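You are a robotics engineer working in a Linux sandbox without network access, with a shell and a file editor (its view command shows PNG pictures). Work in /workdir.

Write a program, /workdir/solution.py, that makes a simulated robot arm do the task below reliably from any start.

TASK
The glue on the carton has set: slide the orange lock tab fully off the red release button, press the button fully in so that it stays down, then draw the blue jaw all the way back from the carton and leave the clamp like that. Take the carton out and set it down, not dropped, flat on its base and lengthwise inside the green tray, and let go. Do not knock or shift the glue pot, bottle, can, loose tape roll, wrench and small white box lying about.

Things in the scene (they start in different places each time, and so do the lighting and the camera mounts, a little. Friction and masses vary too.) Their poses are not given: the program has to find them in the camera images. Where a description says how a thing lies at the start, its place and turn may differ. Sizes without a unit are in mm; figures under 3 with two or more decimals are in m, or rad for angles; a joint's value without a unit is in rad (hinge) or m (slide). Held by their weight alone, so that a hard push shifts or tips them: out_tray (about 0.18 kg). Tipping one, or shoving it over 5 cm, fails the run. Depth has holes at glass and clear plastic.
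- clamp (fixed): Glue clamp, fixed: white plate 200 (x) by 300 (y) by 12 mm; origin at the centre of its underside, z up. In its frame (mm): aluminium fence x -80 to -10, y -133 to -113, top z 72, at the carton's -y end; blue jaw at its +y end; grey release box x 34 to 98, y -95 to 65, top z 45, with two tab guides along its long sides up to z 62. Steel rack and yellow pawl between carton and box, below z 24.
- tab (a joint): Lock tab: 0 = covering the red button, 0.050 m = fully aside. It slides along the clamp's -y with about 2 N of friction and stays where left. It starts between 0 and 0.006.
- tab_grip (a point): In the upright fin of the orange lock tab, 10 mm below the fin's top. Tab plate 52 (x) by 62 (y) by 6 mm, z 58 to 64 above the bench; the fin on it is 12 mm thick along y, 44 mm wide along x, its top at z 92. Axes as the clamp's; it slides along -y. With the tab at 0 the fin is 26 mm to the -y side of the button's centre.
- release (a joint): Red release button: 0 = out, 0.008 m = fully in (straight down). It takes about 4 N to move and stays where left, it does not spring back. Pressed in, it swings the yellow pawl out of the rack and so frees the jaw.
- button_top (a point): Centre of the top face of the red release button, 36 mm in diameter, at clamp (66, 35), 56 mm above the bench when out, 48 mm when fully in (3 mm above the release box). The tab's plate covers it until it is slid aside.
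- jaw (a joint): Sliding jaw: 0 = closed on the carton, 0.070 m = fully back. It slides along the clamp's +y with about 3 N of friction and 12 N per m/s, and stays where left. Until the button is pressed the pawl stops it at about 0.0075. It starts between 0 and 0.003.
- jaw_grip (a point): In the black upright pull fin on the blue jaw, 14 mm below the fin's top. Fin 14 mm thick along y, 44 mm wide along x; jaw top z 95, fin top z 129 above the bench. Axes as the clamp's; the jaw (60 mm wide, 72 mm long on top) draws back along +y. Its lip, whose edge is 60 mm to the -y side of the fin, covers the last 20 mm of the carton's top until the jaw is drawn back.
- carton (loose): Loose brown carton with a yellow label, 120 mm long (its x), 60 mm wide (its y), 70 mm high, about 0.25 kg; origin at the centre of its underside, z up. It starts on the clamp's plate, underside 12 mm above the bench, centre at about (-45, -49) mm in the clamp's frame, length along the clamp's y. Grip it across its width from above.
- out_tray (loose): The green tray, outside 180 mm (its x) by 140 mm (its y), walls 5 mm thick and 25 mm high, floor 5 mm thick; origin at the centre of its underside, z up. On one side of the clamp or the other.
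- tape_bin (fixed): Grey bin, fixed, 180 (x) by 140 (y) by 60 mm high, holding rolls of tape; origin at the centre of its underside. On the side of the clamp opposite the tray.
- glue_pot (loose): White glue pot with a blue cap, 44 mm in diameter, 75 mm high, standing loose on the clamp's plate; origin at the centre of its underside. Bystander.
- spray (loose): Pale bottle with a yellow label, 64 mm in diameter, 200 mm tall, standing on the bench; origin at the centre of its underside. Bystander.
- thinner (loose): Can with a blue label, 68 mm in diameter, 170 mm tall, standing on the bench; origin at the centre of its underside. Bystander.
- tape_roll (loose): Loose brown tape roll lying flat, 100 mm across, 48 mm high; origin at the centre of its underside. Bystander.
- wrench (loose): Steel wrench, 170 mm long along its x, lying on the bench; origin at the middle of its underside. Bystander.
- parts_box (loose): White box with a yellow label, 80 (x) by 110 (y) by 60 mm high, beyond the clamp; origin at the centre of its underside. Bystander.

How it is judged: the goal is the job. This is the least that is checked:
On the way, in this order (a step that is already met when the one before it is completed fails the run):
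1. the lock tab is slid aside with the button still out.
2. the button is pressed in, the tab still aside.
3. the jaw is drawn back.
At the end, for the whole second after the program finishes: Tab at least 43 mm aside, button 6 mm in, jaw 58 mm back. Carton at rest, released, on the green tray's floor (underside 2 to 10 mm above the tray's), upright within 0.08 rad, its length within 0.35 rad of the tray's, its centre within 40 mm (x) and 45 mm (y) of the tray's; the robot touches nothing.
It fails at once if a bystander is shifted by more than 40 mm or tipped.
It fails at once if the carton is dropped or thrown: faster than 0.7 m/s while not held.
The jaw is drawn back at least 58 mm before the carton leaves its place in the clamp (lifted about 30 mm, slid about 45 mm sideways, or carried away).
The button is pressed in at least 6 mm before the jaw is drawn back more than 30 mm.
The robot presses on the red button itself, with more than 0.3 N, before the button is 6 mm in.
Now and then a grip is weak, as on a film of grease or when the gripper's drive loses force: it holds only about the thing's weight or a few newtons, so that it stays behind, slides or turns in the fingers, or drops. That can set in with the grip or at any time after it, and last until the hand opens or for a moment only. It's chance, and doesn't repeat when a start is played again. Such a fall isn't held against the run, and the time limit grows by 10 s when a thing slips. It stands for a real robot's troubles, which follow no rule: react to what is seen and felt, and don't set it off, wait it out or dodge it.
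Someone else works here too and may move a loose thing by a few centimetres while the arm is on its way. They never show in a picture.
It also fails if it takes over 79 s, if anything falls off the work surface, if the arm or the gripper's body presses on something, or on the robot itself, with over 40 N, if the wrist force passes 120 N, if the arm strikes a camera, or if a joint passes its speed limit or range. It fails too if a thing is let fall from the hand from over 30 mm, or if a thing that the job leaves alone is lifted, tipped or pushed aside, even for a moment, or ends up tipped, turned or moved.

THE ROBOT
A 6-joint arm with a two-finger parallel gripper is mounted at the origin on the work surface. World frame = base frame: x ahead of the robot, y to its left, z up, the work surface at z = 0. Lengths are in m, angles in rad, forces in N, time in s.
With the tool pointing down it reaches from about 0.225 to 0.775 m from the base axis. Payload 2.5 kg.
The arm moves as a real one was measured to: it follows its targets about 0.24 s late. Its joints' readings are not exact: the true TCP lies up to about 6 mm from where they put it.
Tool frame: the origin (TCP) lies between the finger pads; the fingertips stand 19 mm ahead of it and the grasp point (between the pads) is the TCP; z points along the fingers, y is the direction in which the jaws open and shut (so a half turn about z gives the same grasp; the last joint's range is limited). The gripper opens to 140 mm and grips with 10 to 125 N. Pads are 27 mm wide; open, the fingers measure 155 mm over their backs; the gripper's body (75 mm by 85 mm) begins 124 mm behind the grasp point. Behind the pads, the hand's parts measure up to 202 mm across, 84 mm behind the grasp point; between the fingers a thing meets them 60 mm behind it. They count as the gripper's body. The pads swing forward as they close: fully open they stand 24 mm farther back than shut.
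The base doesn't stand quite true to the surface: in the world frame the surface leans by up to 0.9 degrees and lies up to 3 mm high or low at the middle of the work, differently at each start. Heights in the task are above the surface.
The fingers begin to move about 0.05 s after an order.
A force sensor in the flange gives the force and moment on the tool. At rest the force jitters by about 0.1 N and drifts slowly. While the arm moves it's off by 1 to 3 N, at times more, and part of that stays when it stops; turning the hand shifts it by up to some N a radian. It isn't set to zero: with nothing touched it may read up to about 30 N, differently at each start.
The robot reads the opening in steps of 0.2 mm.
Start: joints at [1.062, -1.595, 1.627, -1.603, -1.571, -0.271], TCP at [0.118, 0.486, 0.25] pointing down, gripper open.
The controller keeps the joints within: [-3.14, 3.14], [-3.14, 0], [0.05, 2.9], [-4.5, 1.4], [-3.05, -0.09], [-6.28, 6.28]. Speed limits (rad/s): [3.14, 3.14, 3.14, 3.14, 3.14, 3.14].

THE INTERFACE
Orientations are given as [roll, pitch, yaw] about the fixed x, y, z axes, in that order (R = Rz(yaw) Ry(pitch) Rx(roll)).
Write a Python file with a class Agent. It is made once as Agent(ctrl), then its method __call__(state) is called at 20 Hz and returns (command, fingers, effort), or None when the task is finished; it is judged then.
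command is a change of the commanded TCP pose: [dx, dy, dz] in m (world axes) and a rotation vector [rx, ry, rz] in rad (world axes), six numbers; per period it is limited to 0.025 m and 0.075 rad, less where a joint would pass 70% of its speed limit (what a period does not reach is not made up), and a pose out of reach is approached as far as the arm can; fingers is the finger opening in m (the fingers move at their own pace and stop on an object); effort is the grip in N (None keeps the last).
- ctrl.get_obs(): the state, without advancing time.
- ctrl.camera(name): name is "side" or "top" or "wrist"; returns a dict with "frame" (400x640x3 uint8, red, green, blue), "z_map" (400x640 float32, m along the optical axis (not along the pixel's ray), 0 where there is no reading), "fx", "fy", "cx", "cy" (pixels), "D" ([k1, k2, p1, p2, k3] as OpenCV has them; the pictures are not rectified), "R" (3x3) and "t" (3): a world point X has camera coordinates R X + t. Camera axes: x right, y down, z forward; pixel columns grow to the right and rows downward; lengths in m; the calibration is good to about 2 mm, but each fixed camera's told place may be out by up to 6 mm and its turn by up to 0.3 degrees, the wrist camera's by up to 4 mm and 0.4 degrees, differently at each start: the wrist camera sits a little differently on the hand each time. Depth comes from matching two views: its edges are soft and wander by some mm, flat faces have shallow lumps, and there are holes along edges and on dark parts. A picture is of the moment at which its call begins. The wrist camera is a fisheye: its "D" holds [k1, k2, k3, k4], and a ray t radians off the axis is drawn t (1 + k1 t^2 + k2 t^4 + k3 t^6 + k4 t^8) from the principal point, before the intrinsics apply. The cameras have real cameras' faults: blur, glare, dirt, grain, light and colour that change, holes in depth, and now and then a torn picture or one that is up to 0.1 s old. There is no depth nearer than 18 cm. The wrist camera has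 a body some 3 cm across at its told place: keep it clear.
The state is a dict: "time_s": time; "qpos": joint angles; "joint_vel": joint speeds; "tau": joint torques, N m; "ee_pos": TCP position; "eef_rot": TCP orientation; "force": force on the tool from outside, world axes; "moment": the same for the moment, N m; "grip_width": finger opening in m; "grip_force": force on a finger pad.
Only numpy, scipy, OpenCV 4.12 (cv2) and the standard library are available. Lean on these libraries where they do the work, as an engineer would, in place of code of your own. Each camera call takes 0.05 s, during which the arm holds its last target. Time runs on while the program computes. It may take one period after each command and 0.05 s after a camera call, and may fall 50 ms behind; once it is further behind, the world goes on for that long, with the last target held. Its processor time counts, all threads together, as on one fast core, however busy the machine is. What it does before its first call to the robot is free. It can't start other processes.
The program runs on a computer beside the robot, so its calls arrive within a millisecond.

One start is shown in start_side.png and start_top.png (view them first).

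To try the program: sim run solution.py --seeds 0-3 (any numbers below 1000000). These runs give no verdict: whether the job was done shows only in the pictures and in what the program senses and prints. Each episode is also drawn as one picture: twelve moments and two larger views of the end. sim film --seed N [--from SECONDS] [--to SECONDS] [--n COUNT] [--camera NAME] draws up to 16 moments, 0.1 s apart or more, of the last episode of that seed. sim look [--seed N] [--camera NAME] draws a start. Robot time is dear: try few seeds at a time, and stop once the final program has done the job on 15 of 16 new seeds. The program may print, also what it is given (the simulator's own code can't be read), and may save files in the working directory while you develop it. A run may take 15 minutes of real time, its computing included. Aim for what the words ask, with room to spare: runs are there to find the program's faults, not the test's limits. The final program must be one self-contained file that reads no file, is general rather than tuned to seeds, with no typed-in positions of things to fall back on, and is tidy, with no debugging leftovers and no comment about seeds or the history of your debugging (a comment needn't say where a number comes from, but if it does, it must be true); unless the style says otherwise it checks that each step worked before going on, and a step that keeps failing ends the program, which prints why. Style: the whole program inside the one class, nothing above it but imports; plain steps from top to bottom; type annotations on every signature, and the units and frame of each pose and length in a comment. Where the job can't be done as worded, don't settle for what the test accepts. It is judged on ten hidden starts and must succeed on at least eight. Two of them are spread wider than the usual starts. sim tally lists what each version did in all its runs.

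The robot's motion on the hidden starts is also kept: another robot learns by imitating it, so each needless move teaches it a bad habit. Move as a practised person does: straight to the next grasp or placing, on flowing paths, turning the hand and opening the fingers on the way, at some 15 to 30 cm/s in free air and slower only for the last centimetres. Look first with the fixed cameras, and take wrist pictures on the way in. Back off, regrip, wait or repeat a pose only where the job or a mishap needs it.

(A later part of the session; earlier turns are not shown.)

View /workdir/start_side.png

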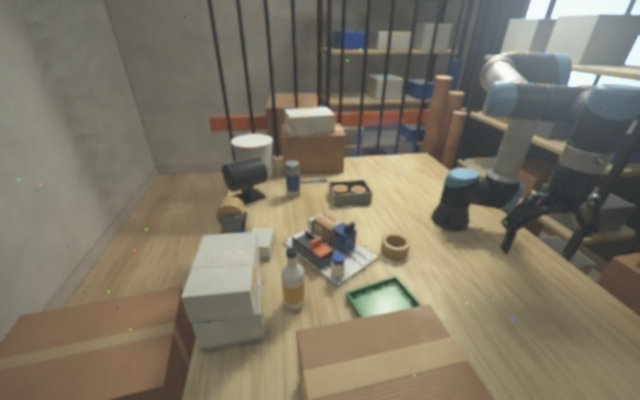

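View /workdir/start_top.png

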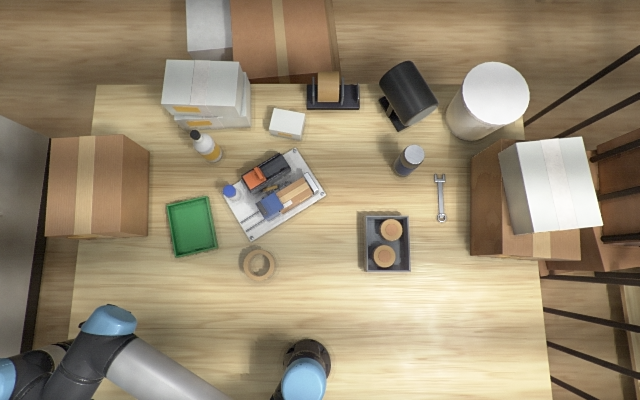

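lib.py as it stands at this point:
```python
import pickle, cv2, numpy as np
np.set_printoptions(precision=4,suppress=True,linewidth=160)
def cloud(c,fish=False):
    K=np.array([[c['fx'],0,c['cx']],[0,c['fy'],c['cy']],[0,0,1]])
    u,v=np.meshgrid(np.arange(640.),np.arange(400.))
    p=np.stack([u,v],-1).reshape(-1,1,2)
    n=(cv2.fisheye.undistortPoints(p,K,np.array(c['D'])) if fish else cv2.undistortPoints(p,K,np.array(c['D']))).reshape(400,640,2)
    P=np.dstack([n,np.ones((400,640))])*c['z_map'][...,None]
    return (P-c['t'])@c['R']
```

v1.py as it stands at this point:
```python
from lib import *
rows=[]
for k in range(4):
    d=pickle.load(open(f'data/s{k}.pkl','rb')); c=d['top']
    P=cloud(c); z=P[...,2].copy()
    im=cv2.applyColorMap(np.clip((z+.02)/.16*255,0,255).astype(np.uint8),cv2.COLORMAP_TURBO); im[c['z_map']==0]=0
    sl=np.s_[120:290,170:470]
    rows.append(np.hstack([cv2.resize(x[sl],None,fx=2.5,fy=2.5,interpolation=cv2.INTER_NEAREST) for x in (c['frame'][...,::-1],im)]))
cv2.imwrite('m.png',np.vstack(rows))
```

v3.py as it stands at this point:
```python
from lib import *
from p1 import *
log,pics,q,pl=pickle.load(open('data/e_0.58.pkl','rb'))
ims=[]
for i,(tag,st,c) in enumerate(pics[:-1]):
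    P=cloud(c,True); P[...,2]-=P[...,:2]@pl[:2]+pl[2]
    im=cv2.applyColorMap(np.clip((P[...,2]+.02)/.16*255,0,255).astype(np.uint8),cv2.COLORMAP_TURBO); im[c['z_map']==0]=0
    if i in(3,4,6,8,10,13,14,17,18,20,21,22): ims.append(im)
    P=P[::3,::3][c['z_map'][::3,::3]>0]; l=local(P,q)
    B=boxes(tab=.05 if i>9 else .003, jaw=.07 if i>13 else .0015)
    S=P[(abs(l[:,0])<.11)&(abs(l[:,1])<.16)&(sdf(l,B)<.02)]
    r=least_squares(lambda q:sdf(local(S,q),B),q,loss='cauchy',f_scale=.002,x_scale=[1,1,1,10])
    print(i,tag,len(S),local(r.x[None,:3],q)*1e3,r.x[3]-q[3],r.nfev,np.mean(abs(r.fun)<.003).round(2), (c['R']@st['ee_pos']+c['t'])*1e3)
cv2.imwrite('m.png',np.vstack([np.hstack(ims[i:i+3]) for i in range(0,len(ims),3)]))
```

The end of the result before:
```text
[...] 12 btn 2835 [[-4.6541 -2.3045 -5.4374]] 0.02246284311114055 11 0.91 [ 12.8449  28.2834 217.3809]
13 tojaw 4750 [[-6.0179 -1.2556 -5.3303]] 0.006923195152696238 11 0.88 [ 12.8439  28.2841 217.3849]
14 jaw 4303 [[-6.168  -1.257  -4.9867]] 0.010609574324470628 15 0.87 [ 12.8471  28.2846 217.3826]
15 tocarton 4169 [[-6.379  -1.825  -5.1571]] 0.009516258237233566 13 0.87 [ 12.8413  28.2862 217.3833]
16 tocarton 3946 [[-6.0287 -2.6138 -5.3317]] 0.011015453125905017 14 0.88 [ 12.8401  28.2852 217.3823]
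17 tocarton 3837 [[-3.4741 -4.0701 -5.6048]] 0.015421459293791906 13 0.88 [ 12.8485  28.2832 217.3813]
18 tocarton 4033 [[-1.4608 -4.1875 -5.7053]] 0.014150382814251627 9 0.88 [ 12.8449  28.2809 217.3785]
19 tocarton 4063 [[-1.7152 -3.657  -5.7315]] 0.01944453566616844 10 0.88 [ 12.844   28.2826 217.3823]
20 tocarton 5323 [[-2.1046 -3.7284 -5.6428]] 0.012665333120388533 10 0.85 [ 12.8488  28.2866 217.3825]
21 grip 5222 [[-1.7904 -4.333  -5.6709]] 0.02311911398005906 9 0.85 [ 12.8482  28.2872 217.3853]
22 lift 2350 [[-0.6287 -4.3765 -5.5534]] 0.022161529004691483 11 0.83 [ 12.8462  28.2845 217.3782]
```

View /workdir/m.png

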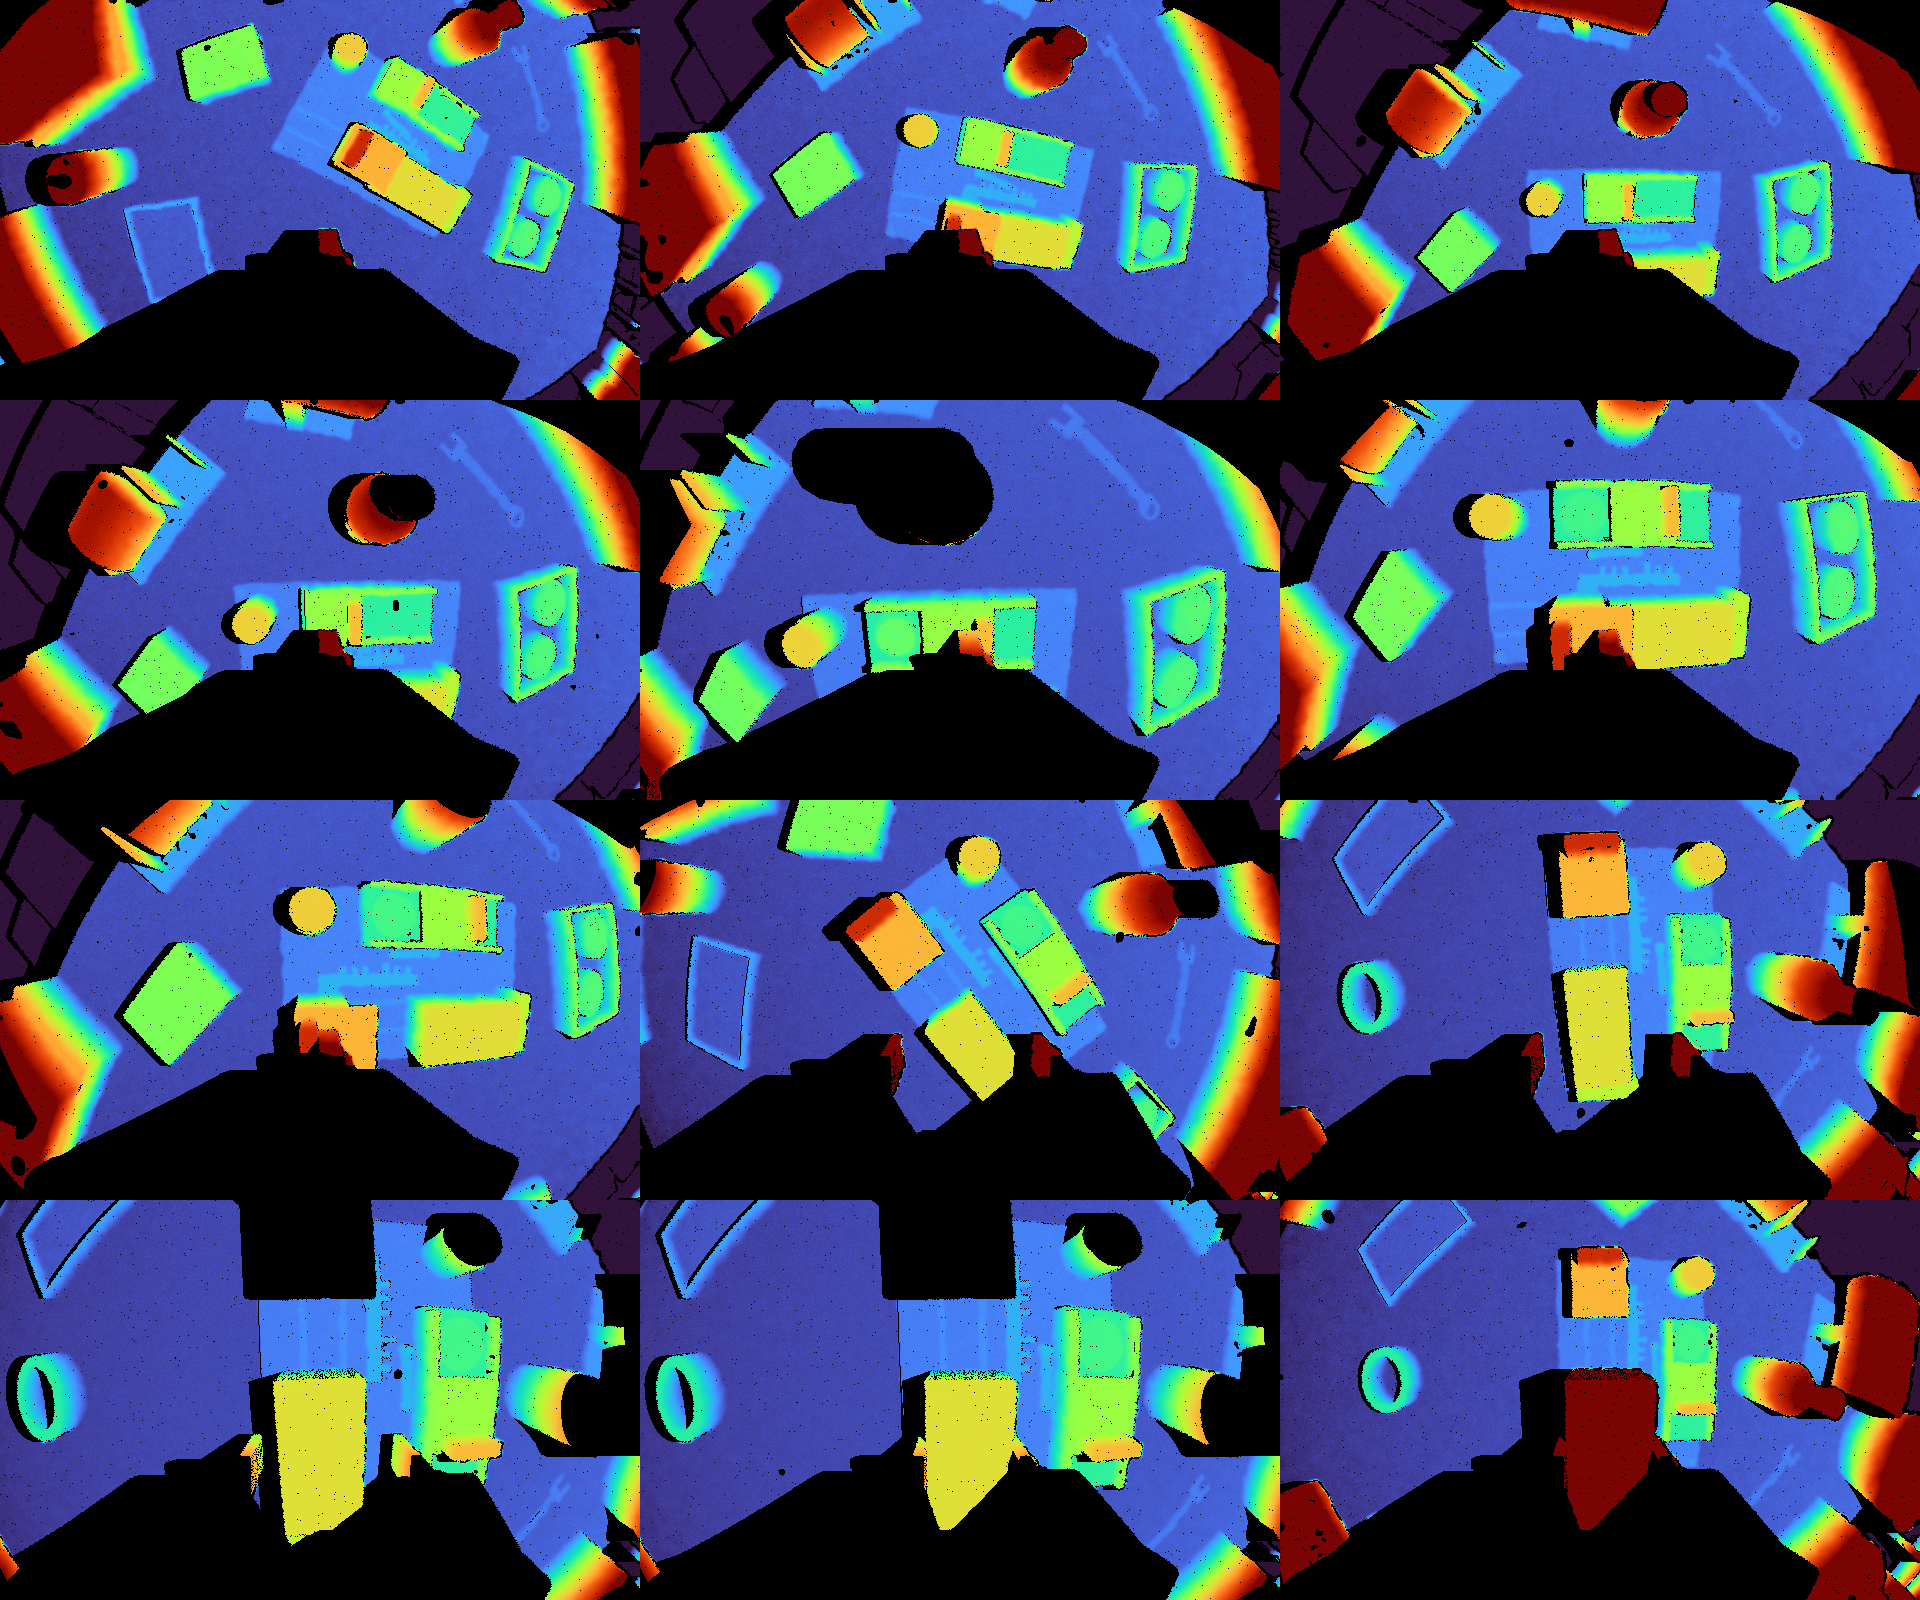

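```bash
cd /workdir; cat > solution.py <<'E'
"""Unlock the glue clamp, take the carton out and set it down in the green tray."""
from collections.abc import Generator, Iterator
from typing import Any

import cv2
import numpy as np
from scipy import ndimage
from scipy.optimize import least_squares
from scipy.spatial.transform import Rotation


class Agent:
    """Works tab, button and jaw with the closed fingertips, then moves the carton.

    Lengths are in m, angles in rad, forces in N, times in s.
    Bench frame: the world's x and y, with z counted from the (leaning) bench.
    A pose is [x, y, z, roll, pitch, yaw], in the bench frame unless said otherwise.
    Hand frame: origin at the TCP, x as the tool's, z back along the fingers, so
    that roll = pitch = 0 is the hand pointing down.
    The steps are generators: each `yield` lets one control period pass.
    """

    class Failure(Exception):
        """A step cannot be done; the program ends."""

    class Dropped(Exception):
        """The carton has left the fingers."""

    PERIOD = 0.05  # s
    TRIES = 4
    FAST, BRISK, PUSH, CREEP = 0.28, 0.18, 0.09, 0.012  # m/s
    ACCELERATION = 0.8  # m/s^2
    TURN_RATE = 1.25  # rad/s

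    TOOL_DOWN = Rotation.from_euler("x", np.pi)  # tool frame in the hand frame
    TIP = 0.019  # m, closed fingertips ahead of the TCP
    FINGER = 0.0075  # m, thickness of one finger
    OPENING = 0.092  # m, between the pads on either side of the carton
    EFFORT = 40.0  # N
    STOP_FORCE, FLOOR_FORCE = 12.0, 6.0  # N, an end stop; a floor under the carton

    TAB_TRAVEL, JAW_TRAVEL = 0.050, 0.070  # m, along the clamp's -y and +y
    CARTON = np.array([0.120, 0.060, 0.070])  # m, along its own x, y, z
    TRAY = np.array([0.180, 0.140])  # m, outside, along its own x, y
    TRAY_FLOOR = 0.005  # m above the bench

    CELL = 0.005  # m, side of a height map's cell
    MAP_CORNER = np.array([0.10, -0.60])  # m, bench frame, lowest x and y mapped
    MAP_SHAPE = (160, 240)  # cells along x and y

    def __init__(self, ctrl: Any) -> None:
        self.ctrl = ctrl
        self.steps = self.job()
        self.state: dict[str, Any] = {}
        self.rays: dict[str, np.ndarray] = {}  # per camera, camera frame, z = 1
        self.bench = np.zeros(3)  # world z of the bench, m = bench @ [x, y, 1]
        self.clutter = np.zeros(self.MAP_SHAPE)  # m, heights of all but the clamp
        self.clamp = np.zeros(6)  # pose of the clamp
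        self.tray = np.zeros(6)  # pose of the tray
        self.goal = np.zeros(6)  # hand pose at the end of the planned moves
        self.sent = np.zeros(6)  # hand pose last commanded
        self.plan = np.zeros((0, 6))  # changes of the hand pose, one row a period
        self.fingers = 0.0  # m, commanded opening
        self.holding = False
        self.grip_shift = 0.0  # m, TCP from the held carton's middle, along its x
        self.grip_depth = 0.0  # m, TCP below the held carton's top
        self.grip_pitch = 0.0  # rad, hand pitch that makes the held carton level

    def __call__(self, state: dict[str, Any]) -> tuple[np.ndarray, float, float] | None:
        self.state = state
        try:
            next(self.steps)
        except StopIteration:
            print("Done: the clamp is open and the carton stands in the tray.")
            return None
        except self.Failure as why:
            print(f"Stopped: {why}.")
            return None
        return self.next_command(), self.fingers, self.EFFORT

    # ------------------------------------------------------------------ the job

    def job(self) -> Iterator[None]:
        """The whole task. Offsets are fingertip places, m in the clamp's frame."""
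        self.survey()
        yield from self.fly_to_clamp()

        # Push the tab's fin along -y until the tab meets its end stop.
        fin_face = 0.015 - self.TAB_TRAVEL
        yield from self.work("the lock tab", start=(0.066, 0.036, 0.075),
                             stop=(0.066, fin_face + self.FINGER, 0.075), slow=0.007)

        # Go back over the uncovered button and press it down to its end stop.
        yield from self.work("the release button", start=(0.066, 0.036, 0.075),
                             stop=(0.066, 0.036, 0.048), slow=0.011)

        # Rise out of the guides, hook the jaw's fin and draw it to its end stop.
        self.aim(self.tip_at(0.066, 0.036, 0.112), self.BRISK)
        yield from self.near(0.030)
        fin_face = 0.044 + self.JAW_TRAVEL
        yield from self.work("the jaw", start=(-0.045, 0.020, 0.109),
                             stop=(-0.045, fin_face - self.FINGER, 0.109), slow=0.007)

        # Move the carton, and pick it up again for as long as it is not in place.
        for attempt in range(self.TRIES + 1):
            carton, points = yield from self.look_for_carton()
            if self.in_place(carton):
                return
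            if attempt < self.TRIES:
                yield from self.move_carton(carton, points)
        raise self.Failure("the carton keeps slipping or does not stand in the tray")

    def survey(self) -> None:
        """Find the bench, the clamp, the tray and the clutter with the top camera."""
        for _ in range(self.TRIES):
            self.bench = np.zeros(3)
            points, colours = self.scan("top", stride=1)
            low = points[np.abs(points[:, 2]) < 0.025][::20]
            design = np.c_[low[:, :2], np.ones(len(low))]
            self.bench = least_squares(lambda plane: design @ plane - low[:, 2],
                                       np.zeros(3), loss="cauchy", f_scale=0.002).x
            points = self.level(points)
            clamp = self.fit_clamp(points, self.match_clamp(points))
            tray = self.find_tray(points, colours)
            if clamp is not None and tray is not None:
                break
        else:
            raise self.Failure("the top camera does not show the clamp and the tray")
        self.clamp, self.tray = clamp, tray
        gap = self.distance_to(self.clamp_blocks(False), self.to_local(points, clamp))
        self.clutter = self.height_map(points[gap > 0.015])
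        self.goal, self.sent = self.hand(), self.hand()

    def fly_to_clamp(self) -> Iterator[None]:
        """Cross above the clutter; measure the clamp anew while coming down on it."""
        above = self.tip_at(0.066, 0.036, 0.230)
        self.aim(above, self.FAST)
        yield from self.near(0.050)
        self.aim(self.tip_at(0.066, 0.036, 0.090), self.BRISK)
        yield from self.near(0.085)
        yield from self.measure_clamp()

    def measure_clamp(self) -> Iterator[None]:
        """Update the clamp's pose with the median of three wrist pictures."""
        fits = []
        for _ in range(3 * self.TRIES):
            fit = self.fit_clamp(self.scan("wrist")[0], self.clamp)
            if fit is not None:
                fits.append(fit)
            if len(fits) == 3:
                self.clamp = np.median(fits, axis=0)
                return
            yield from self.wait(0.15)
        raise self.Failure("the wrist camera does not show the clamp")

    def work(self, name: str, start: tuple[float, ...], stop: tuple[float, ...],
             slow: float) -> Iterator[None]:
        """Push a part of the clamp until its end stop is felt where it belongs.

        start, stop: fingertip places, m in the clamp's frame; slow: m to creep.
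        """
        for _ in range(self.TRIES):
            self.aim(self.tip_at(*start), self.BRISK)
            yield from self.near(0.008)
            miss = yield from self.push(self.tip_at(*stop), self.PUSH, slow, self.STOP_FORCE)
            if miss < 0.007:
                return
            print(f"The end stop of {name} was not where it belongs; looking again.")
            self.aim(self.tip_at(*start), self.PUSH)
            yield from self.near(0.008)
            self.aim(self.tip_at(*start[:2], 0.160), self.BRISK)
            yield from self.near(0.0)
            yield from self.measure_clamp()
        raise self.Failure(f"{name} does not reach its end stop")

    def look_for_carton(self) -> Generator[None, None, tuple[np.ndarray, np.ndarray]]:
        """Return the carton's pose and the points seen (m, bench frame).

        Only if it is out of sight does the hand rise and turn for another view.
        """
        for turn in (0.0, 0.0, np.pi / 2, -np.pi, None):
            for camera, stride in (("wrist", 3), ("top", 1)):
                points, colours = self.scan(camera, stride)
                carton = self.find_carton(points)
                if carton is not None:
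                    self.track_tray(points, colours)
                    return carton, points
            if turn is not None:
                self.aim(np.r_[self.goal[:2], 0.260, 0, 0, self.goal[5] + turn], self.BRISK)
                yield from self.arrive(0.005)
        raise self.Failure("the carton is not to be seen lying on a long face")

    def in_place(self, carton: np.ndarray) -> bool:
        """Whether a carton at this pose stands flat and lengthwise on the tray's floor."""
        offset = self.to_local(carton[:3], self.tray) - [0, 0, self.TRAY_FLOOR]
        turn = self.nearest_yaw(carton[5], self.tray[5]) - self.tray[5]
        return bool(np.all(np.abs(offset) < [0.030, 0.036, 0.006])
                    and np.hypot(*carton[3:5]) < 0.06 and abs(turn) < 0.25)

    def move_carton(self, carton: np.ndarray, points: np.ndarray) -> Iterator[None]:
        """One try at moving the carton from this pose; ends with the hand open above it."""
        try:
            carton = yield from self.grasp(carton, points)
            if not self.holding:
                print("The grip on the carton is not firm.")
            elif (yield from self.lift(carton)):
                yield from self.carry()
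            else:
                print("The carton slips in the fingers; putting it back.")
                self.halt()
                yield from self.push(self.hand_for(carton), self.PUSH, 0.008, self.FLOOR_FORCE)
            yield from self.let_go()
        except self.Dropped:
            print("The carton has slipped out of the fingers.")
            self.holding, self.fingers = False, self.OPENING
            self.halt()
            view = np.r_[self.goal[:2], max(self.goal[2], 0.180), 0, 0, self.goal[5]]
            self.aim(self.shifted(view, -0.040, 0, 0), self.BRISK)
            yield from self.arrive(0.003)

    def grasp(self, carton: np.ndarray,
              points: np.ndarray) -> Generator[None, None, np.ndarray]:
        """Close the fingers across the carton; return its pose as last seen."""
        # Of the two grasps half a turn apart, take the one on the way to the tray's turn.
        yaw = (self.goal[5] + self.nearest_yaw(self.tray[5], self.goal[5])) / 2
        carton = self.facing(carton, yaw)
        self.choose_grip(carton, points)
        above = self.shifted(self.hand_for(carton), 0, 0, 0.075)
        height = self.clearance(self.goal, above, 0.040) + self.TIP + 0.020
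        if np.linalg.norm(above[:2] - self.goal[:2]) > 0.030 and self.goal[2] > 0.140:
            above[2] = max(above[2], min(height, self.goal[2]))
        start = self.goal
        self.aim(above, self.FAST)
        yield from self.near(np.linalg.norm(above[:3] - start[:3]) - 0.060)
        self.fingers = self.OPENING
        yield from self.near(0.005)

        # It may have been moved meanwhile, so look once more on the way down.
        self.aim(self.shifted(self.hand_for(carton), 0, 0, 0.058), self.PUSH)
        yield from self.near(0.004)
        points = self.scan("wrist")[0]
        seen = self.find_carton(points)
        if seen is not None:
            carton = self.facing(seen, carton[5])
            self.choose_grip(carton, points)
        self.aim(self.shifted(self.hand_for(carton), 0, 0, 0.050), self.BRISK)
        yield from self.near(0.010)
        blocked = yield from self.push(self.hand_for(carton), self.BRISK, 0.0, self.STOP_FORCE)
        if np.isfinite(blocked):
            return carton

        self.fingers = 0.0
        for _ in range(round(0.8 / self.PERIOD)):
            yield
            if self.state["grip_force"] > 0.7 * self.EFFORT:
                break
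        yield
        width = self.state["grip_width"]
        if abs(width - self.CARTON[2]) < 0.004:
            yield from self.let_go()
            raise self.Failure("the carton has fallen on its side")
        self.holding = (abs(width - self.CARTON[1]) < 0.006
                        and self.state["grip_force"] > 0.5 * self.EFFORT)
        return carton

    def choose_grip(self, carton: np.ndarray, points: np.ndarray) -> None:
        """Pick the most central and deepest grip that leaves room for the fingers."""
        x, y, z = self.to_local(self.off_hand(points), carton).T  # m, carton's frame
        beside = (np.abs(y) > 0.038) & (np.abs(y) < self.OPENING / 2 + 0.015)
        grips = [(shift, depth) for depth in (0.027, 0.015, 0.005)
                 for shift in (0.0, -0.018, 0.018, -0.036, 0.036)]
        in_the_way = [np.sum(beside & (np.abs(x - shift) < 0.018)
                             & (z > self.CARTON[2] - depth - self.TIP)) // 8
                      for shift, depth in grips]
        self.grip_shift, self.grip_depth = grips[np.argmin(in_the_way)]
        self.grip_pitch = 0.0

    def lift(self, carton: np.ndarray) -> Generator[None, None, bool]:
        """Lift the carton from this pose to carrying height; return whether it follows."""
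        depth = self.grip_depth
        height = max(self.clearance(carton, self.tray, 0.085), carton[2] + 0.030) + 0.025
        self.aim(self.hand_for(np.r_[carton[:2], height, 0, 0, carton[5]]), self.BRISK)
        yield from self.near(0.020)
        self.measure_grip(self.scan("wrist")[0])
        return depth - self.grip_depth < 0.008

    def carry(self) -> Iterator[None]:
        """Carry the carton to the tray, watching both, and lower it until it stands."""
        height = self.goal[2] + self.grip_depth - self.CARTON[2]  # m, of its underside
        self.aim(self.hand_for(self.spot_in_tray(height)), self.FAST)
        for left in (0.160, 0.070):  # m still to go
            yield from self.near(left)
            self.watch()
            self.aim(self.hand_for(self.spot_in_tray(height)), self.BRISK)
        yield from self.near(0.035)
        self.aim(self.hand_for(self.spot_in_tray(0.050)), self.BRISK)
        yield from self.near(0.012)
        self.watch()
        self.aim(self.hand_for(self.spot_in_tray(0.042)), self.BRISK)
        yield from self.near(0.012)
        floor = self.spot_in_tray(self.clamp[2] + self.TRAY_FLOOR)
        yield from self.push(self.hand_for(floor), self.PUSH, 0.008, self.FLOOR_FORCE)

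    def watch(self) -> None:
        """Update the tray's pose and the carton's seat in the fingers from one picture."""
        points, colours = self.scan("wrist")
        self.track_tray(points, colours)
        self.measure_grip(points)

    def spot_in_tray(self, height: float) -> np.ndarray:
        """Carton pose along the tray, with its underside `height` m above the bench."""
        return np.r_[self.tray[:2], height, 0, 0, self.nearest_yaw(self.tray[5], self.goal[5])]

    def let_go(self) -> Iterator[None]:
        """Open the fingers and draw them back clear of the carton."""
        self.holding, self.fingers = False, self.OPENING
        yield from self.wait(0.15)
        self.aim(self.shifted(self.goal, 0, 0, 0.095), self.BRISK)
        yield from self.arrive(0.010)

    # ------------------------------------------------------------------- motion

    def aim(self, goal: np.ndarray, speed: float) -> None:
        """Add a move from the present goal to this hand pose, at up to `speed` m/s.

        It begins at once, on top of the moves under way, which rounds the corners.
        """
        change = goal - self.goal
        length = max(np.linalg.norm(change[:3]),
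                     np.linalg.norm(change[3:]) * speed / self.TURN_RATE, 1e-6)
        ramp = min(speed / self.ACCELERATION, np.sqrt(length / self.ACCELERATION))
        count = int(np.ceil((length / (self.ACCELERATION * ramp) + ramp) / self.PERIOD))
        times = (np.arange(count) + 0.5) * self.PERIOD
        shares = np.minimum(np.minimum(times, times[::-1]), ramp)
        self.plan = np.pad(self.plan, ((0, max(0, count - len(self.plan))), (0, 0)))
        self.plan[:count] += np.outer(shares / shares.sum(), change)
        self.goal = goal

    def halt(self) -> None:
        """Give up the planned moves and stay at the pose last commanded."""
        self.plan, self.goal = self.plan[:0], self.sent.copy()

    def next_command(self) -> np.ndarray:
        """This period's change of the TCP pose: m and rotation vector, world axes."""
        self.plan = self.plan[1:]
        change = self.goal - self.plan.sum(axis=0) - self.sent
        change /= max(1.0, np.linalg.norm(change[:3]) / 0.020, np.linalg.norm(change[3:]) / 0.070)
        before, self.sent = self.sent, self.sent + change
        turn = self.rotation(self.sent) * self.rotation(before).inv()
        return np.r_[change[:2], change[2] + change[:2] @ self.bench[:2], turn.as_rotvec()]

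    def wait(self, seconds: float) -> Iterator[None]:
        """Let the moves under way run on; notice if the carton is lost meanwhile."""
        for _ in range(round(seconds / self.PERIOD)):
            yield
            if self.holding and self.state["grip_width"] < 0.75 * self.CARTON[1]:
                raise self.Dropped

    def near(self, distance: float) -> Iterator[None]:
        """Run on until the command is within `distance` m of the goal."""
        while len(self.plan) and self.separation(self.sent, self.goal) > distance:
            yield from self.wait(self.PERIOD)

    def arrive(self, distance: float) -> Iterator[None]:
        """Run on until the hand itself, which lags, is within `distance` m of the goal."""
        yield from self.near(0.0)
        for _ in range(round(1.0 / self.PERIOD)):
            if self.separation(self.hand(), self.goal) < distance:
                return
            yield from self.wait(self.PERIOD)

    def push(self, stop: np.ndarray, speed: float, slow: float,
             limit: float) -> Generator[None, None, float]:
        """Head for the hand pose `stop` until something resists with `limit` N.

        The hand creeps from `slow` m before that pose to as far again and a half
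        beyond it. Returns how far from it the resistance came, m; inf if none did.
        """
        way = stop[:3] - self.goal[:3]
        way = np.r_[way / np.linalg.norm(way), 0, 0, 0]
        rest_force = self.state["force"]
        self.aim(stop - slow * way, speed)
        end = stop + 1.5 * slow * way
        creeping, settling = False, round(0.6 / self.PERIOD)
        while settling and self.separation(self.hand(), end) > 0.002:
            if not creeping and len(self.plan) <= 1:
                self.aim(end, self.CREEP)
                creeping = True
            settling -= not len(self.plan)
            yield from self.wait(self.PERIOD)
            if (rest_force - self.state["force"]) @ way[:3] > limit:
                self.halt()
                self.goal[:3] = self.hand()[:3]
                return float(abs((self.goal - stop) @ way))
        return np.inf

    # --------------------------------------------------------------- perception

    def scan(self, camera: str, stride: int = 3) -> tuple[np.ndarray, np.ndarray]:
        """Take a picture; return its points (m, bench frame) and their RGB colours."""
        shot = self.ctrl.camera(camera)
        self.state = self.ctrl.get_obs()
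        depth = shot["z_map"][::stride, ::stride].ravel()
        if camera not in self.rays:
            rows, columns = np.indices(shot["z_map"].shape, float)[:, ::stride, ::stride]
            pixels = np.dstack([columns, rows]).reshape(-1, 1, 2)
            matrix = np.array([[shot["fx"], 0, shot["cx"]], [0, shot["fy"], shot["cy"]], [0, 0, 1]])
            lens = cv2.fisheye if camera == "wrist" else cv2
            flat = lens.undistortPoints(pixels, matrix, np.asarray(shot["D"], float))[:, 0]
            self.rays[camera] = np.c_[flat, np.ones(len(flat))]
        points = self.level((self.rays[camera] * depth[:, None] - shot["t"]) @ shot["R"])
        colours = cv2.blur(shot["frame"], (3, 3))[::stride, ::stride].reshape(-1, 3)
        cells = self.cells(points)
        keep = (depth > 0) & np.all((cells >= 0) & (cells < self.MAP_SHAPE), axis=1)
        keep &= np.abs(points[:, 2] - 0.100) < 0.130
        return points[keep], colours[keep].astype(float)

    def clamp_blocks(self, opened: bool) -> np.ndarray:
        """The clamp as rows of [x from, x to, y from, y to, top z], m in its own frame.

        Closed, it holds the carton; opened, it is empty with tab and jaw at their stops.
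        """
        tab, jaw = (-self.TAB_TRAVEL, self.JAW_TRAVEL) if opened else (-0.003, 0.0015)
        blocks = [
            (-0.100, 0.100, -0.150, 0.150, 0.012),  # plate
            (-0.080, -0.010, -0.133, -0.113, 0.072),  # fence
            (0.034, 0.098, -0.095, 0.065, 0.045),  # release box
            (0.034, 0.040, -0.095, 0.065, 0.062),  # guide
            (0.092, 0.098, -0.095, 0.065, 0.062),  # guide
            (0.040, 0.092, 0.003 + tab, 0.065 + tab, 0.064),  # tab
            (0.044, 0.088, 0.003 + tab, 0.015 + tab, 0.092),  # tab's fin
            (-0.075, -0.015, -0.009 + jaw, 0.063 + jaw, 0.095),  # jaw
            (-0.067, -0.023, 0.044 + jaw, 0.058 + jaw, 0.129),  # jaw's fin
            (-0.075, -0.015, -0.109, 0.011, 0.082),  # carton
        ]
        return np.array(blocks[:-1] if opened else blocks)

    def match_clamp(self, points: np.ndarray) -> np.ndarray:
        """Rough pose of the closed clamp: the best match of its heights at any turn."""
        heights = np.minimum(self.height_map(points), 0.140).astype(np.float32)
        reach = 36  # cells from a template's middle to its edge
        grid = (np.indices((2 * reach + 1, 2 * reach + 1, 1)).reshape(3, -1).T
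                - [reach, reach, 0]) * self.CELL
        matches = []
        for yaw in np.arange(-np.pi, np.pi, 0.1):
            local = self.to_local(grid, np.r_[0, 0, 0, 0, 0, yaw])
            template = self.height_of(self.clamp_blocks(False), local)
            template = template.reshape(2 * reach + 1, -1).astype(np.float32)
            mask = (template > 0).astype(np.float32)
            errors = cv2.matchTemplate(heights, template, cv2.TM_SQDIFF, mask=mask)
            error, _, (column, row), _ = cv2.minMaxLoc(errors)
            middle = self.MAP_CORNER + (np.array([row, column]) + reach + 0.5) * self.CELL
            matches.append((error / mask.sum(), *middle, 0.0, 0.0, 0.0, yaw))
        return np.array(min(matches)[1:])

    def fit_clamp(self, points: np.ndarray, guess: np.ndarray) -> np.ndarray | None:
        """The clamp's pose refined from a guess, or None if the points do not fit it."""
        blocks = self.clamp_blocks(False)
        points = points[np.all(np.abs(self.to_local(points, guess)) < [0.11, 0.16, 0.135], axis=1)]
        if len(points) < 500:
            return None
        points = points[::len(points) // 500]
        fit = least_squares(
            lambda p: self.distance_to(blocks, self.to_local(points, np.r_[p[:3], 0, 0, p[3]])),
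            guess[[0, 1, 2, 5]], loss="cauchy", f_scale=0.003, x_scale=[1, 1, 1, 10], max_nfev=15)
        if np.mean(np.abs(fit.fun) < 0.006) < 0.6:
            return None
        return np.r_[fit.x[:3], 0, 0, fit.x[3]]

    def find_tray(self, points: np.ndarray, colours: np.ndarray) -> np.ndarray | None:
        """Pose of the tray around the largest green patch, or None."""
        green, other = self.split_green(points, colours)
        patches = self.clusters(green)
        if not patches:
            return None
        middle, _, yaw = self.bounding_rectangle(patches[0])
        fits = [self.fit_rectangle(patches[0], other, self.TRAY, np.r_[middle, 0, 0, 0, turn])
                for turn in (yaw, yaw + np.pi / 2)]
        return min(fits, key=lambda fit: fit[1])[0]

    def track_tray(self, points: np.ndarray, colours: np.ndarray) -> None:
        """Follow the tray from its last pose, if enough of it is in the picture."""
        close = np.linalg.norm(points[:, :2] - self.tray[:2], axis=1) < 0.190
        green, other = self.split_green(points[close], colours[close])
        if len(green) > 300:
            self.tray = self.fit_rectangle(green, other, self.TRAY, self.tray)[0]
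            self.tray[2] = np.percentile(green[:, 2], 20) - self.TRAY_FLOOR

    @staticmethod
    def split_green(points: np.ndarray, colours: np.ndarray) -> tuple[np.ndarray, np.ndarray]:
        """The low points (m, bench frame) that are clearly green, and clearly not."""
        red, green, blue = colours.T
        low = points[:, 2] < 0.040
        return (points[low & (green > 1.12 * np.maximum(red, blue) + 3)],
                points[low & (green < red)])

    def find_carton(self, points: np.ndarray) -> np.ndarray | None:
        """Pose of the carton, taking its uppermost long face for its top, or None."""
        points = self.off_hand(points)
        known = ndimage.maximum_filter(self.clutter, 5)[tuple(self.cells(points).T)]
        new = points[points[:, 2] > np.maximum(known + 0.012, self.clamp[2] + 0.034)]
        new = new[self.distance_to(self.clamp_blocks(True), self.to_local(new, self.clamp)) > 0.009]
        for cluster in self.clusters(new):
            face = self.upper_face(cluster)
            flat = self.to_local(cluster, face)
            on_face = np.abs(flat[:, 2]) < 0.004
            middle, (length, width), yaw = self.bounding_rectangle(flat[on_face])
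            if not (0.080 < length < 0.140 and 0.040 < width < 0.085):
                continue
            around = self.to_local(points, face)
            below = around[(around[:, 2] < -0.020) & (around[:, 2] > -0.085)]
            top = self.fit_rectangle(flat[on_face], below, self.CARTON[:2],
                                     np.r_[middle, 0, 0, 0, yaw])[0]
            turn = self.rotation(face) * self.rotation(top)
            return np.r_[self.shifted(face, *top[:2], -self.CARTON[2])[:3], turn.as_euler("xyz")]
        return None

    def measure_grip(self, points: np.ndarray) -> None:
        """See how the carton has slid or turned between the pads, from its top face."""
        local = self.to_local(points, self.hand())  # m, hand frame
        top = local[np.all(np.abs(local) < [0.045, 0.018, 0.050], axis=1)]
        if len(top) > 60:
            face = self.upper_face(top)
            self.grip_depth = -self.to_local(np.zeros(3), face)[2]
            self.grip_pitch = -face[4]

    def off_hand(self, points: np.ndarray) -> np.ndarray:
        """The points (m, bench frame) that are not on the fingers."""
        x, y, z = self.to_local(points, self.hand()).T
        return points[(np.abs(x) > 0.025) | (np.abs(y) > 0.110) | (z < -self.TIP - 0.006)]

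    def clearance(self, start: np.ndarray, end: np.ndarray, radius: float) -> float:
        """Height (m above the bench) that clears all within `radius` m of a straight way."""
        cells = np.indices((*self.MAP_SHAPE, 1)).reshape(3, -1).T
        places = np.r_[self.MAP_CORNER, 0] + (cells + 0.5) * self.CELL
        way, offsets = end[:2] - start[:2], places[:, :2] - start[:2]
        along = np.clip(offsets @ way / max(way @ way, 1e-9), 0, 1)
        aside = np.linalg.norm(offsets - along[:, None] * way, axis=1)
        clutter = self.clutter.ravel()
        clamp = self.height_of(self.clamp_blocks(True),
                               self.to_local(places[aside < radius], self.clamp))
        knuckles = clutter[aside < 0.115].max() - 0.080  # they are wider, but ride higher
        return float(max(clutter[aside < radius].max(), clamp.max(), knuckles))

    # ----------------------------------------------------------------- geometry

    def hand(self) -> np.ndarray:
        """The hand's measured pose."""
        turn = Rotation.from_euler("xyz", self.state["eef_rot"]) * self.TOOL_DOWN
        return np.r_[self.level(np.asarray(self.state["ee_pos"])), turn.as_euler("xyz")]

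    def tip_at(self, x: float, y: float, z: float) -> np.ndarray:
        """Hand pose that puts the closed fingertips at (x, y, z), m in the clamp's frame."""
        return self.shifted(self.clamp, x, y, z + self.TIP)

    def hand_for(self, carton: np.ndarray) -> np.ndarray:
        """Hand pose that goes with this carton pose, given the present grip."""
        hand = self.shifted(carton, self.grip_shift, 0, self.CARTON[2] - self.grip_depth)
        return hand + [0, 0, 0, 0, self.grip_pitch, 0]

    def level(self, points: np.ndarray) -> np.ndarray:
        """Points (m) from the world frame into the bench frame."""
        levelled = points.copy()
        levelled[..., 2] -= points[..., :2] @ self.bench[:2] + self.bench[2]
        return levelled

    @staticmethod
    def rotation(pose: np.ndarray) -> Rotation:
        """The orientation of a pose."""
        return Rotation.from_euler("xyz", pose[3:])

    def to_local(self, points: np.ndarray, pose: np.ndarray) -> np.ndarray:
        """Points (m) from the frame that a pose is given in into the pose's own."""
        return (points - pose[:3]) @ self.rotation(pose).as_matrix()

    def shifted(self, pose: np.ndarray, x: float, y: float, z: float) -> np.ndarray:
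        """A pose moved by (x, y, z) m along its own axes."""
        return np.r_[pose[:3] + self.rotation(pose).apply([x, y, z]), pose[3:]]

    def separation(self, first: np.ndarray, second: np.ndarray) -> float:
        """Distance of two poses in m, with their turn counted at a 0.05 m radius."""
        turn = (self.rotation(first) * self.rotation(second).inv()).magnitude()
        return float(max(np.linalg.norm(first[:3] - second[:3]), 0.05 * turn))

    @staticmethod
    def nearest_yaw(yaw: float, wanted: float) -> float:
        """The yaw, give or take half turns, that is nearest to `wanted` (rad)."""
        return yaw + np.pi * round((wanted - yaw) / np.pi)

    def facing(self, carton: np.ndarray, wanted: float) -> np.ndarray:
        """The same carton pose, end for end if that brings its yaw nearer to `wanted`."""
        yaw = self.nearest_yaw(carton[5], wanted)
        return np.r_[carton[:3], carton[3:5] * np.cos(yaw - carton[5]), yaw]

    def cells(self, points: np.ndarray) -> np.ndarray:
        """The height map's cells under points (m, bench frame)."""
        return np.floor((points[:, :2] - self.MAP_CORNER) / self.CELL).astype(int)

    def height_map(self, points: np.ndarray) -> np.ndarray:
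        """The greatest height (m above the bench) of the points in each cell."""
        heights = np.zeros(self.MAP_SHAPE)
        np.maximum.at(heights, tuple(self.cells(points).T), points[:, 2])
        return heights

    def clusters(self, points: np.ndarray) -> list[np.ndarray]:
        """Sizeable groups of points (m, bench frame) that adjoin from above, largest first."""
        cells = tuple(self.cells(points).T)
        occupied = np.zeros(self.MAP_SHAPE, bool)
        occupied[cells] = True
        labels = ndimage.label(occupied, np.ones((3, 3)))[0][cells]
        sizes = np.bincount(labels, minlength=1)
        return [points[labels == label] for label in np.argsort(-sizes) if sizes[label] > 150]

    @staticmethod
    def height_of(blocks: np.ndarray, points: np.ndarray) -> np.ndarray:
        """The top (m) of the highest block over each point, both in the same frame."""
        x, y = points[:, :1], points[:, 1:2]
        over = (x > blocks[:, 0]) & (x < blocks[:, 1]) & (y > blocks[:, 2]) & (y < blocks[:, 3])
        return (over * blocks[:, 4]).max(axis=1)

    @staticmethod
    def distance_to(blocks: np.ndarray, points: np.ndarray) -> np.ndarray:
        """Signed distance (m) of points from the bench and the blocks standing on it."""
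        x, y, z = points.T[:, :, None]
        gaps = np.array([np.maximum(blocks[:, 0] - x, x - blocks[:, 1]),
                         np.maximum(blocks[:, 2] - y, y - blocks[:, 3]), z - blocks[:, 4]])
        distances = np.linalg.norm(np.maximum(gaps, 0), axis=0) + np.minimum(gaps.max(axis=0), 0)
        return np.minimum(distances.min(axis=1), points[:, 2])

    @staticmethod
    def upper_face(points: np.ndarray) -> np.ndarray:
        """Pose of the upward plane that holds most of the points (m), in their frame."""
        points = points[::1 + len(points) // 600]
        a, b, c = points[np.random.default_rng(0).integers(len(points), size=(3, 120))]
        normals = np.cross(b - a, c - a)
        normals /= np.linalg.norm(normals, axis=1, keepdims=True) + 1e-12
        on_plane = np.abs(points @ normals.T - np.sum(a * normals, axis=1)) < 0.0025
        face = points[on_plane[:, np.argmax(on_plane.sum(axis=0) * (np.abs(normals[:, 2]) > 0.7))]]
        normal = np.linalg.eigh(np.cov(face.T))[1][:, 0]
        x, y, z = normal * np.sign(normal[2])
        return np.r_[face.mean(axis=0), -np.arcsin(y), np.arctan2(x, z), 0]

    @staticmethod
    def bounding_rectangle(points: np.ndarray) -> tuple[np.ndarray, np.ndarray, float]:
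        """Middle (m), length and width (m) and yaw of the least rectangle round points."""
        middle, sides, degrees = cv2.minAreaRect(points[:, :2].astype(np.float32))
        yaw = np.radians(degrees) + (np.pi / 2 if sides[1] > sides[0] else 0)
        return np.array(middle), np.sort(sides)[::-1], yaw

    def fit_rectangle(self, inside: np.ndarray, outside: np.ndarray, size: np.ndarray,
                      guess: np.ndarray) -> tuple[np.ndarray, float]:
        """Pose and misfit of a level rectangle that parts two sets of points.

        It need not be seen whole. All is in m, in the frame that the guess is given in.
        """
        close = np.abs(self.to_local(outside, guess)[:, :2]) < size / 2 + 0.050
        points = np.r_[inside, outside[close.all(axis=1)]]
        side = np.where(np.arange(len(points)) < len(inside), 1, -1)
        step = 1 + len(points) // 2000
        points, side = points[::step], side[::step]

        def trespass(p: np.ndarray) -> np.ndarray:
            """How far (m) each point is on the wrong side of the rectangle at x, y, yaw."""
            local = self.to_local(points, np.r_[p[:2], 0, 0, 0, p[2]])
            return np.maximum(side * (np.abs(local[:, :2]) - size / 2).max(axis=1) + 0.004, 0)

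        fit = least_squares(trespass, guess[[0, 1, 5]], loss="soft_l1", f_scale=0.005,
                            x_scale=[1, 1, 10], max_nfev=15)
        return np.r_[fit.x[:2], guess[2], 0, 0, fit.x[2]], fit.cost
E
cat > dev.py <<'E'
import pickle, time, numpy as np, importlib.util, os
sp=importlib.util.spec_from_file_location('sol','/workdir/solution.py'); sol=importlib.util.module_from_spec(sp); sp.loader.exec_module(sol)
np.set_printoptions(precision=3,suppress=True,linewidth=160)
class Ctl:
    def __init__(s,c): s.c=c; s.pics=[]
    def get_obs(s): return s.c.get_obs()
    def camera(s,n):
        st=s.c.get_obs(); r=s.c.camera(n); s.pics.append((n,st,r)); return r
class Agent(sol.Agent):
    def __init__(s,c): super().__init__(Ctl(c)); s.log=[]
    def p(s,*a): print('%.2f'%s.state['time_s'],*a)
    def __call__(s,st):
        try: r=s.hook(super().__call__(st))
        except Exception:
            import traceback; traceback.print_exc(); print(traceback.format_exc()); r=None
        s.log.append((st,s.sent.copy(),s.holding))
        if r is None:
            n=f'/workdir/data/r_{os.getpid()}_{int(time.time())%100000}.pkl'; s.p('end',n)
            pickle.dump((s.log,s.ctrl.pics,s.bench,s.clamp,s.tray,s.clutter),open(n,'wb'))
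        return r
    def hook(s,r): return r
    def survey(s): super().survey(); s.p('survey',s.clamp[[0,1,2,5]],s.tray[[0,1,5]])
    def measure_clamp(s):
        c=s.clamp; yield from super().measure_clamp(); s.p('clamp d',(s.clamp-c)[[0,1,2,5]])
    def push(s,stop,*a):
        r=yield from super().push(stop,*a); s.p('push',round(r,4),(s.hand()-stop)[:3]); return r
    def find_carton(s,p):
        r=super().find_carton(p)
        s.p('carton',r, None if r is None else ('clamp',s.to_local(r[:3],s.clamp),'tray',s.to_local(r[:3],s.tray))); return r
    def watch(s):
        t=s.tray.copy(); super().watch(); s.p('watch dtray',(s.tray-t)[[0,1,2,5]],'grip %.4f %.3f'%(s.grip_depth,s.grip_pitch))
    def lift(s,c):
        s.p('grip',s.grip_shift,s.grip_depth,s.state['grip_width'],s.state['grip_force'])
        r=yield from super().lift(c); s.p('lift',r,'%.3f grip %.4f %.3f'%(s.goal[2],s.grip_depth,s.grip_pitch)); return r
E
cat > off.py <<'E'
from lib import *
import solution,time
class C:
    def __init__(s,d,st): s.d=d; s.st=st
    def camera(s,n): return s.d
    def get_obs(s): return s.st
for k in range(8):
    d=pickle.load(open(f'data/s{k}.pkl','rb')); a=solution.Agent(C(d['top'],d['st'])); t=time.process_time(); a.survey()
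    print(a.clamp,a.tray,time.process_time()-t)
log,pics,q,pl=pickle.load(open('data/e_0.58.pkl','rb'))
d=pickle.load(open(f'data/s0.pkl','rb')); a=solution.Agent(C(d['top'],d['st'])); a.survey(); c0=a.clamp
for i,(tag,st,c) in enumerate(pics[:-1]):
    a.ctrl=C(c,st); t=time.process_time(); P,col=a.scan('wrist'); t1=time.process_time()
    if i<10:
        r=a.fit_clamp(P,c0); a.clamp=r
    else: r=a.find_carton(P)
    t2=time.process_time(); a.track_tray(P,col); t3=time.process_time()
    if i>20: a.measure_grip(P); print(a.grip_depth,a.grip_pitch)
    print(i,r,a.tray[[0,1,2,5]],np.diff([t,t1,t2,t3]))
E
OMP_NUM_THREADS=1 python3 off.py
```

```text
[ 0.584  -0.1171 -0.0005  0.      0.     -0.8219] [0.5192 0.2814 0.     0.     0.     2.9497] 0.32047036999999995
[ 0.5333 -0.029  -0.0004  0.      0.     -0.2446] [0.4088 0.3489 0.     0.     0.     0.2583] 0.26374822900000006
[ 0.5527  0.0496 -0.0001  0.      0.      0.0817] [0.4033 0.3298 0.     0.     0.     3.1169] 0.2652085000000002
[ 0.4999  0.0498  0.0002  0.      0.     -0.0097] [ 0.434  -0.2444  0.      0.      0.      2.9464] 0.26185257000000006
[ 0.5613  0.0351  0.0007  0.      0.     -0.1841] [ 0.4276 -0.2627  0.      0.      0.      0.1737] 0.26221366
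[ 0.6028 -0.0178 -0.0007  0.      0.      0.2881] [0.3643 0.2643 0.     0.     0.     3.1312] 0.25242838
[ 0.5675  0.1269  0.0002  0.      0.     -0.0645] [ 0.4539 -0.403   0.      0.      0.      0.1889] 0.24949556000000017
[ 0.5047  0.1014 -0.0008  0.      0.     -0.1751] [0.4894 0.3767 0.     0.     0.     0.0305] 0.25994256999999976
0 [ 0.5824 -0.1128 -0.0029  0.      0.     -0.8234] [ 0.5138  0.2794 -0.0054  2.9405] [0.0036 0.0094 0.0044]
1 [ 0.5809 -0.1141 -0.0035  0.      0.     -0.8138] [ 0.513   0.2801 -0.007   2.9486] [0.002 0.009 0.004]
2 [ 0.5812 -0.1145 -0.0043  0.      0.     -0.8058] [ 0.5102  0.2819 -0.0083  2.9428] [0.002  0.006  0.0037]
3 [ 0.5806 -0.1158 -0.0051  0.      0.     -0.8021] [ 0.5075  0.2825 -0.0097  2.9546] [0.002  0.0064 0.0037]
4 [ 0.5776 -0.1145 -0.0058  0.      0.     -0.7953] [ 0.5075  0.2825 -0.0097  2.9546] [0.0019 0.0116 0.0005]
5 [ 0.5783 -0.1133 -0.0057  0.      0.     -0.8059] [ 0.5075  0.2825 -0.0097  2.9546] [0.0021 0.0115 0.0004]
6 [ 0.5782 -0.1146 -0.0058  0.      0.     -0.8023] [ 0.5075  0.2825 -0.0097  2.9546] [0.0021 0.0084 0.0004]
7 [ 0.5798 -0.1134 -0.0058  0.      0.     -0.8035] [ 0.5075  0.2825 -0.0097  2.9546] [0.002  0.0061 0.0004]
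8 [ 0.5802 -0.113  -0.0058  0.      0.     -0.7961] [ 0.5075  0.2825 -0.0097  2.9546] [0.002  0.0087 0.0004]
9 [ 0.581  -0.112  -0.0058  0.      0.     -0.7934] [ 0.5075  0.2825 -0.0097  2.9546] [0.0021 0.0076 0.0004]
10 None [ 0.5075  0.2825 -0.0097  2.9546] [0.0021 0.0016 0.0004]
11 None [ 0.5075  0.2825 -0.0097  2.9546] [0.002  0.0014 0.0004]
12 None [ 0.5075  0.2825 -0.0097  2.9546] [0.002  0.0012 0.0004]
13 None [ 0.5075  0.2825 -0.0097  2.9546] [0.002  0.0026 0.0005]
14 [ 0.5079 -0.1139  0.0064 -0.0097  0.0042  0.7865] [ 0.5075  0.2825 -0.0097  2.9546] [0.0019 0.0066 0.0004]
15 [ 0.5073 -0.1135  0.0063  0.0009  0.006   0.7861] [ 0.5075  0.2825 -0.0097  2.9546] [0.002  0.0065 0.0004]
16 [ 0.507  -0.114   0.0062  0.006   0.0056  0.7898] [ 0.5075  0.2825 -0.0097  2.9546] [0.002  0.0064 0.0005]
17 [ 0.5072 -0.1166  0.0059 -0.002   0.0071  0.7806] [ 0.5067  0.2806 -0.0109  2.9455] [0.0021 0.0102 0.0051]
18 [ 0.509  -0.1177  0.0057 -0.007   0.0019  0.7834] [ 0.5056  0.2789 -0.0107  2.9431] [0.0022 0.0061 0.0038]
19 [ 0.5091 -0.1177  0.0057 -0.0021  0.0014  0.7949] [ 0.5058  0.279  -0.0108  2.9395] [0.0019 0.0057 0.0031]
20 None [ 0.5071  0.2787 -0.011   2.947 ] [0.002  0.0024 0.0038]
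0.01530895794620668 -0.0004724054131562979
21 None [ 0.5075  0.2783 -0.0108  2.9442] [0.002  0.0023 0.003 ]
0.01531555536039773 -0.0015176555185367434
22 [0.0587 0.1198 0.1419 0.836  0.1352 1.1919] [ 0.5057  0.2793 -0.0107  2.9522] [0.002  0.0064 0.0036]
```

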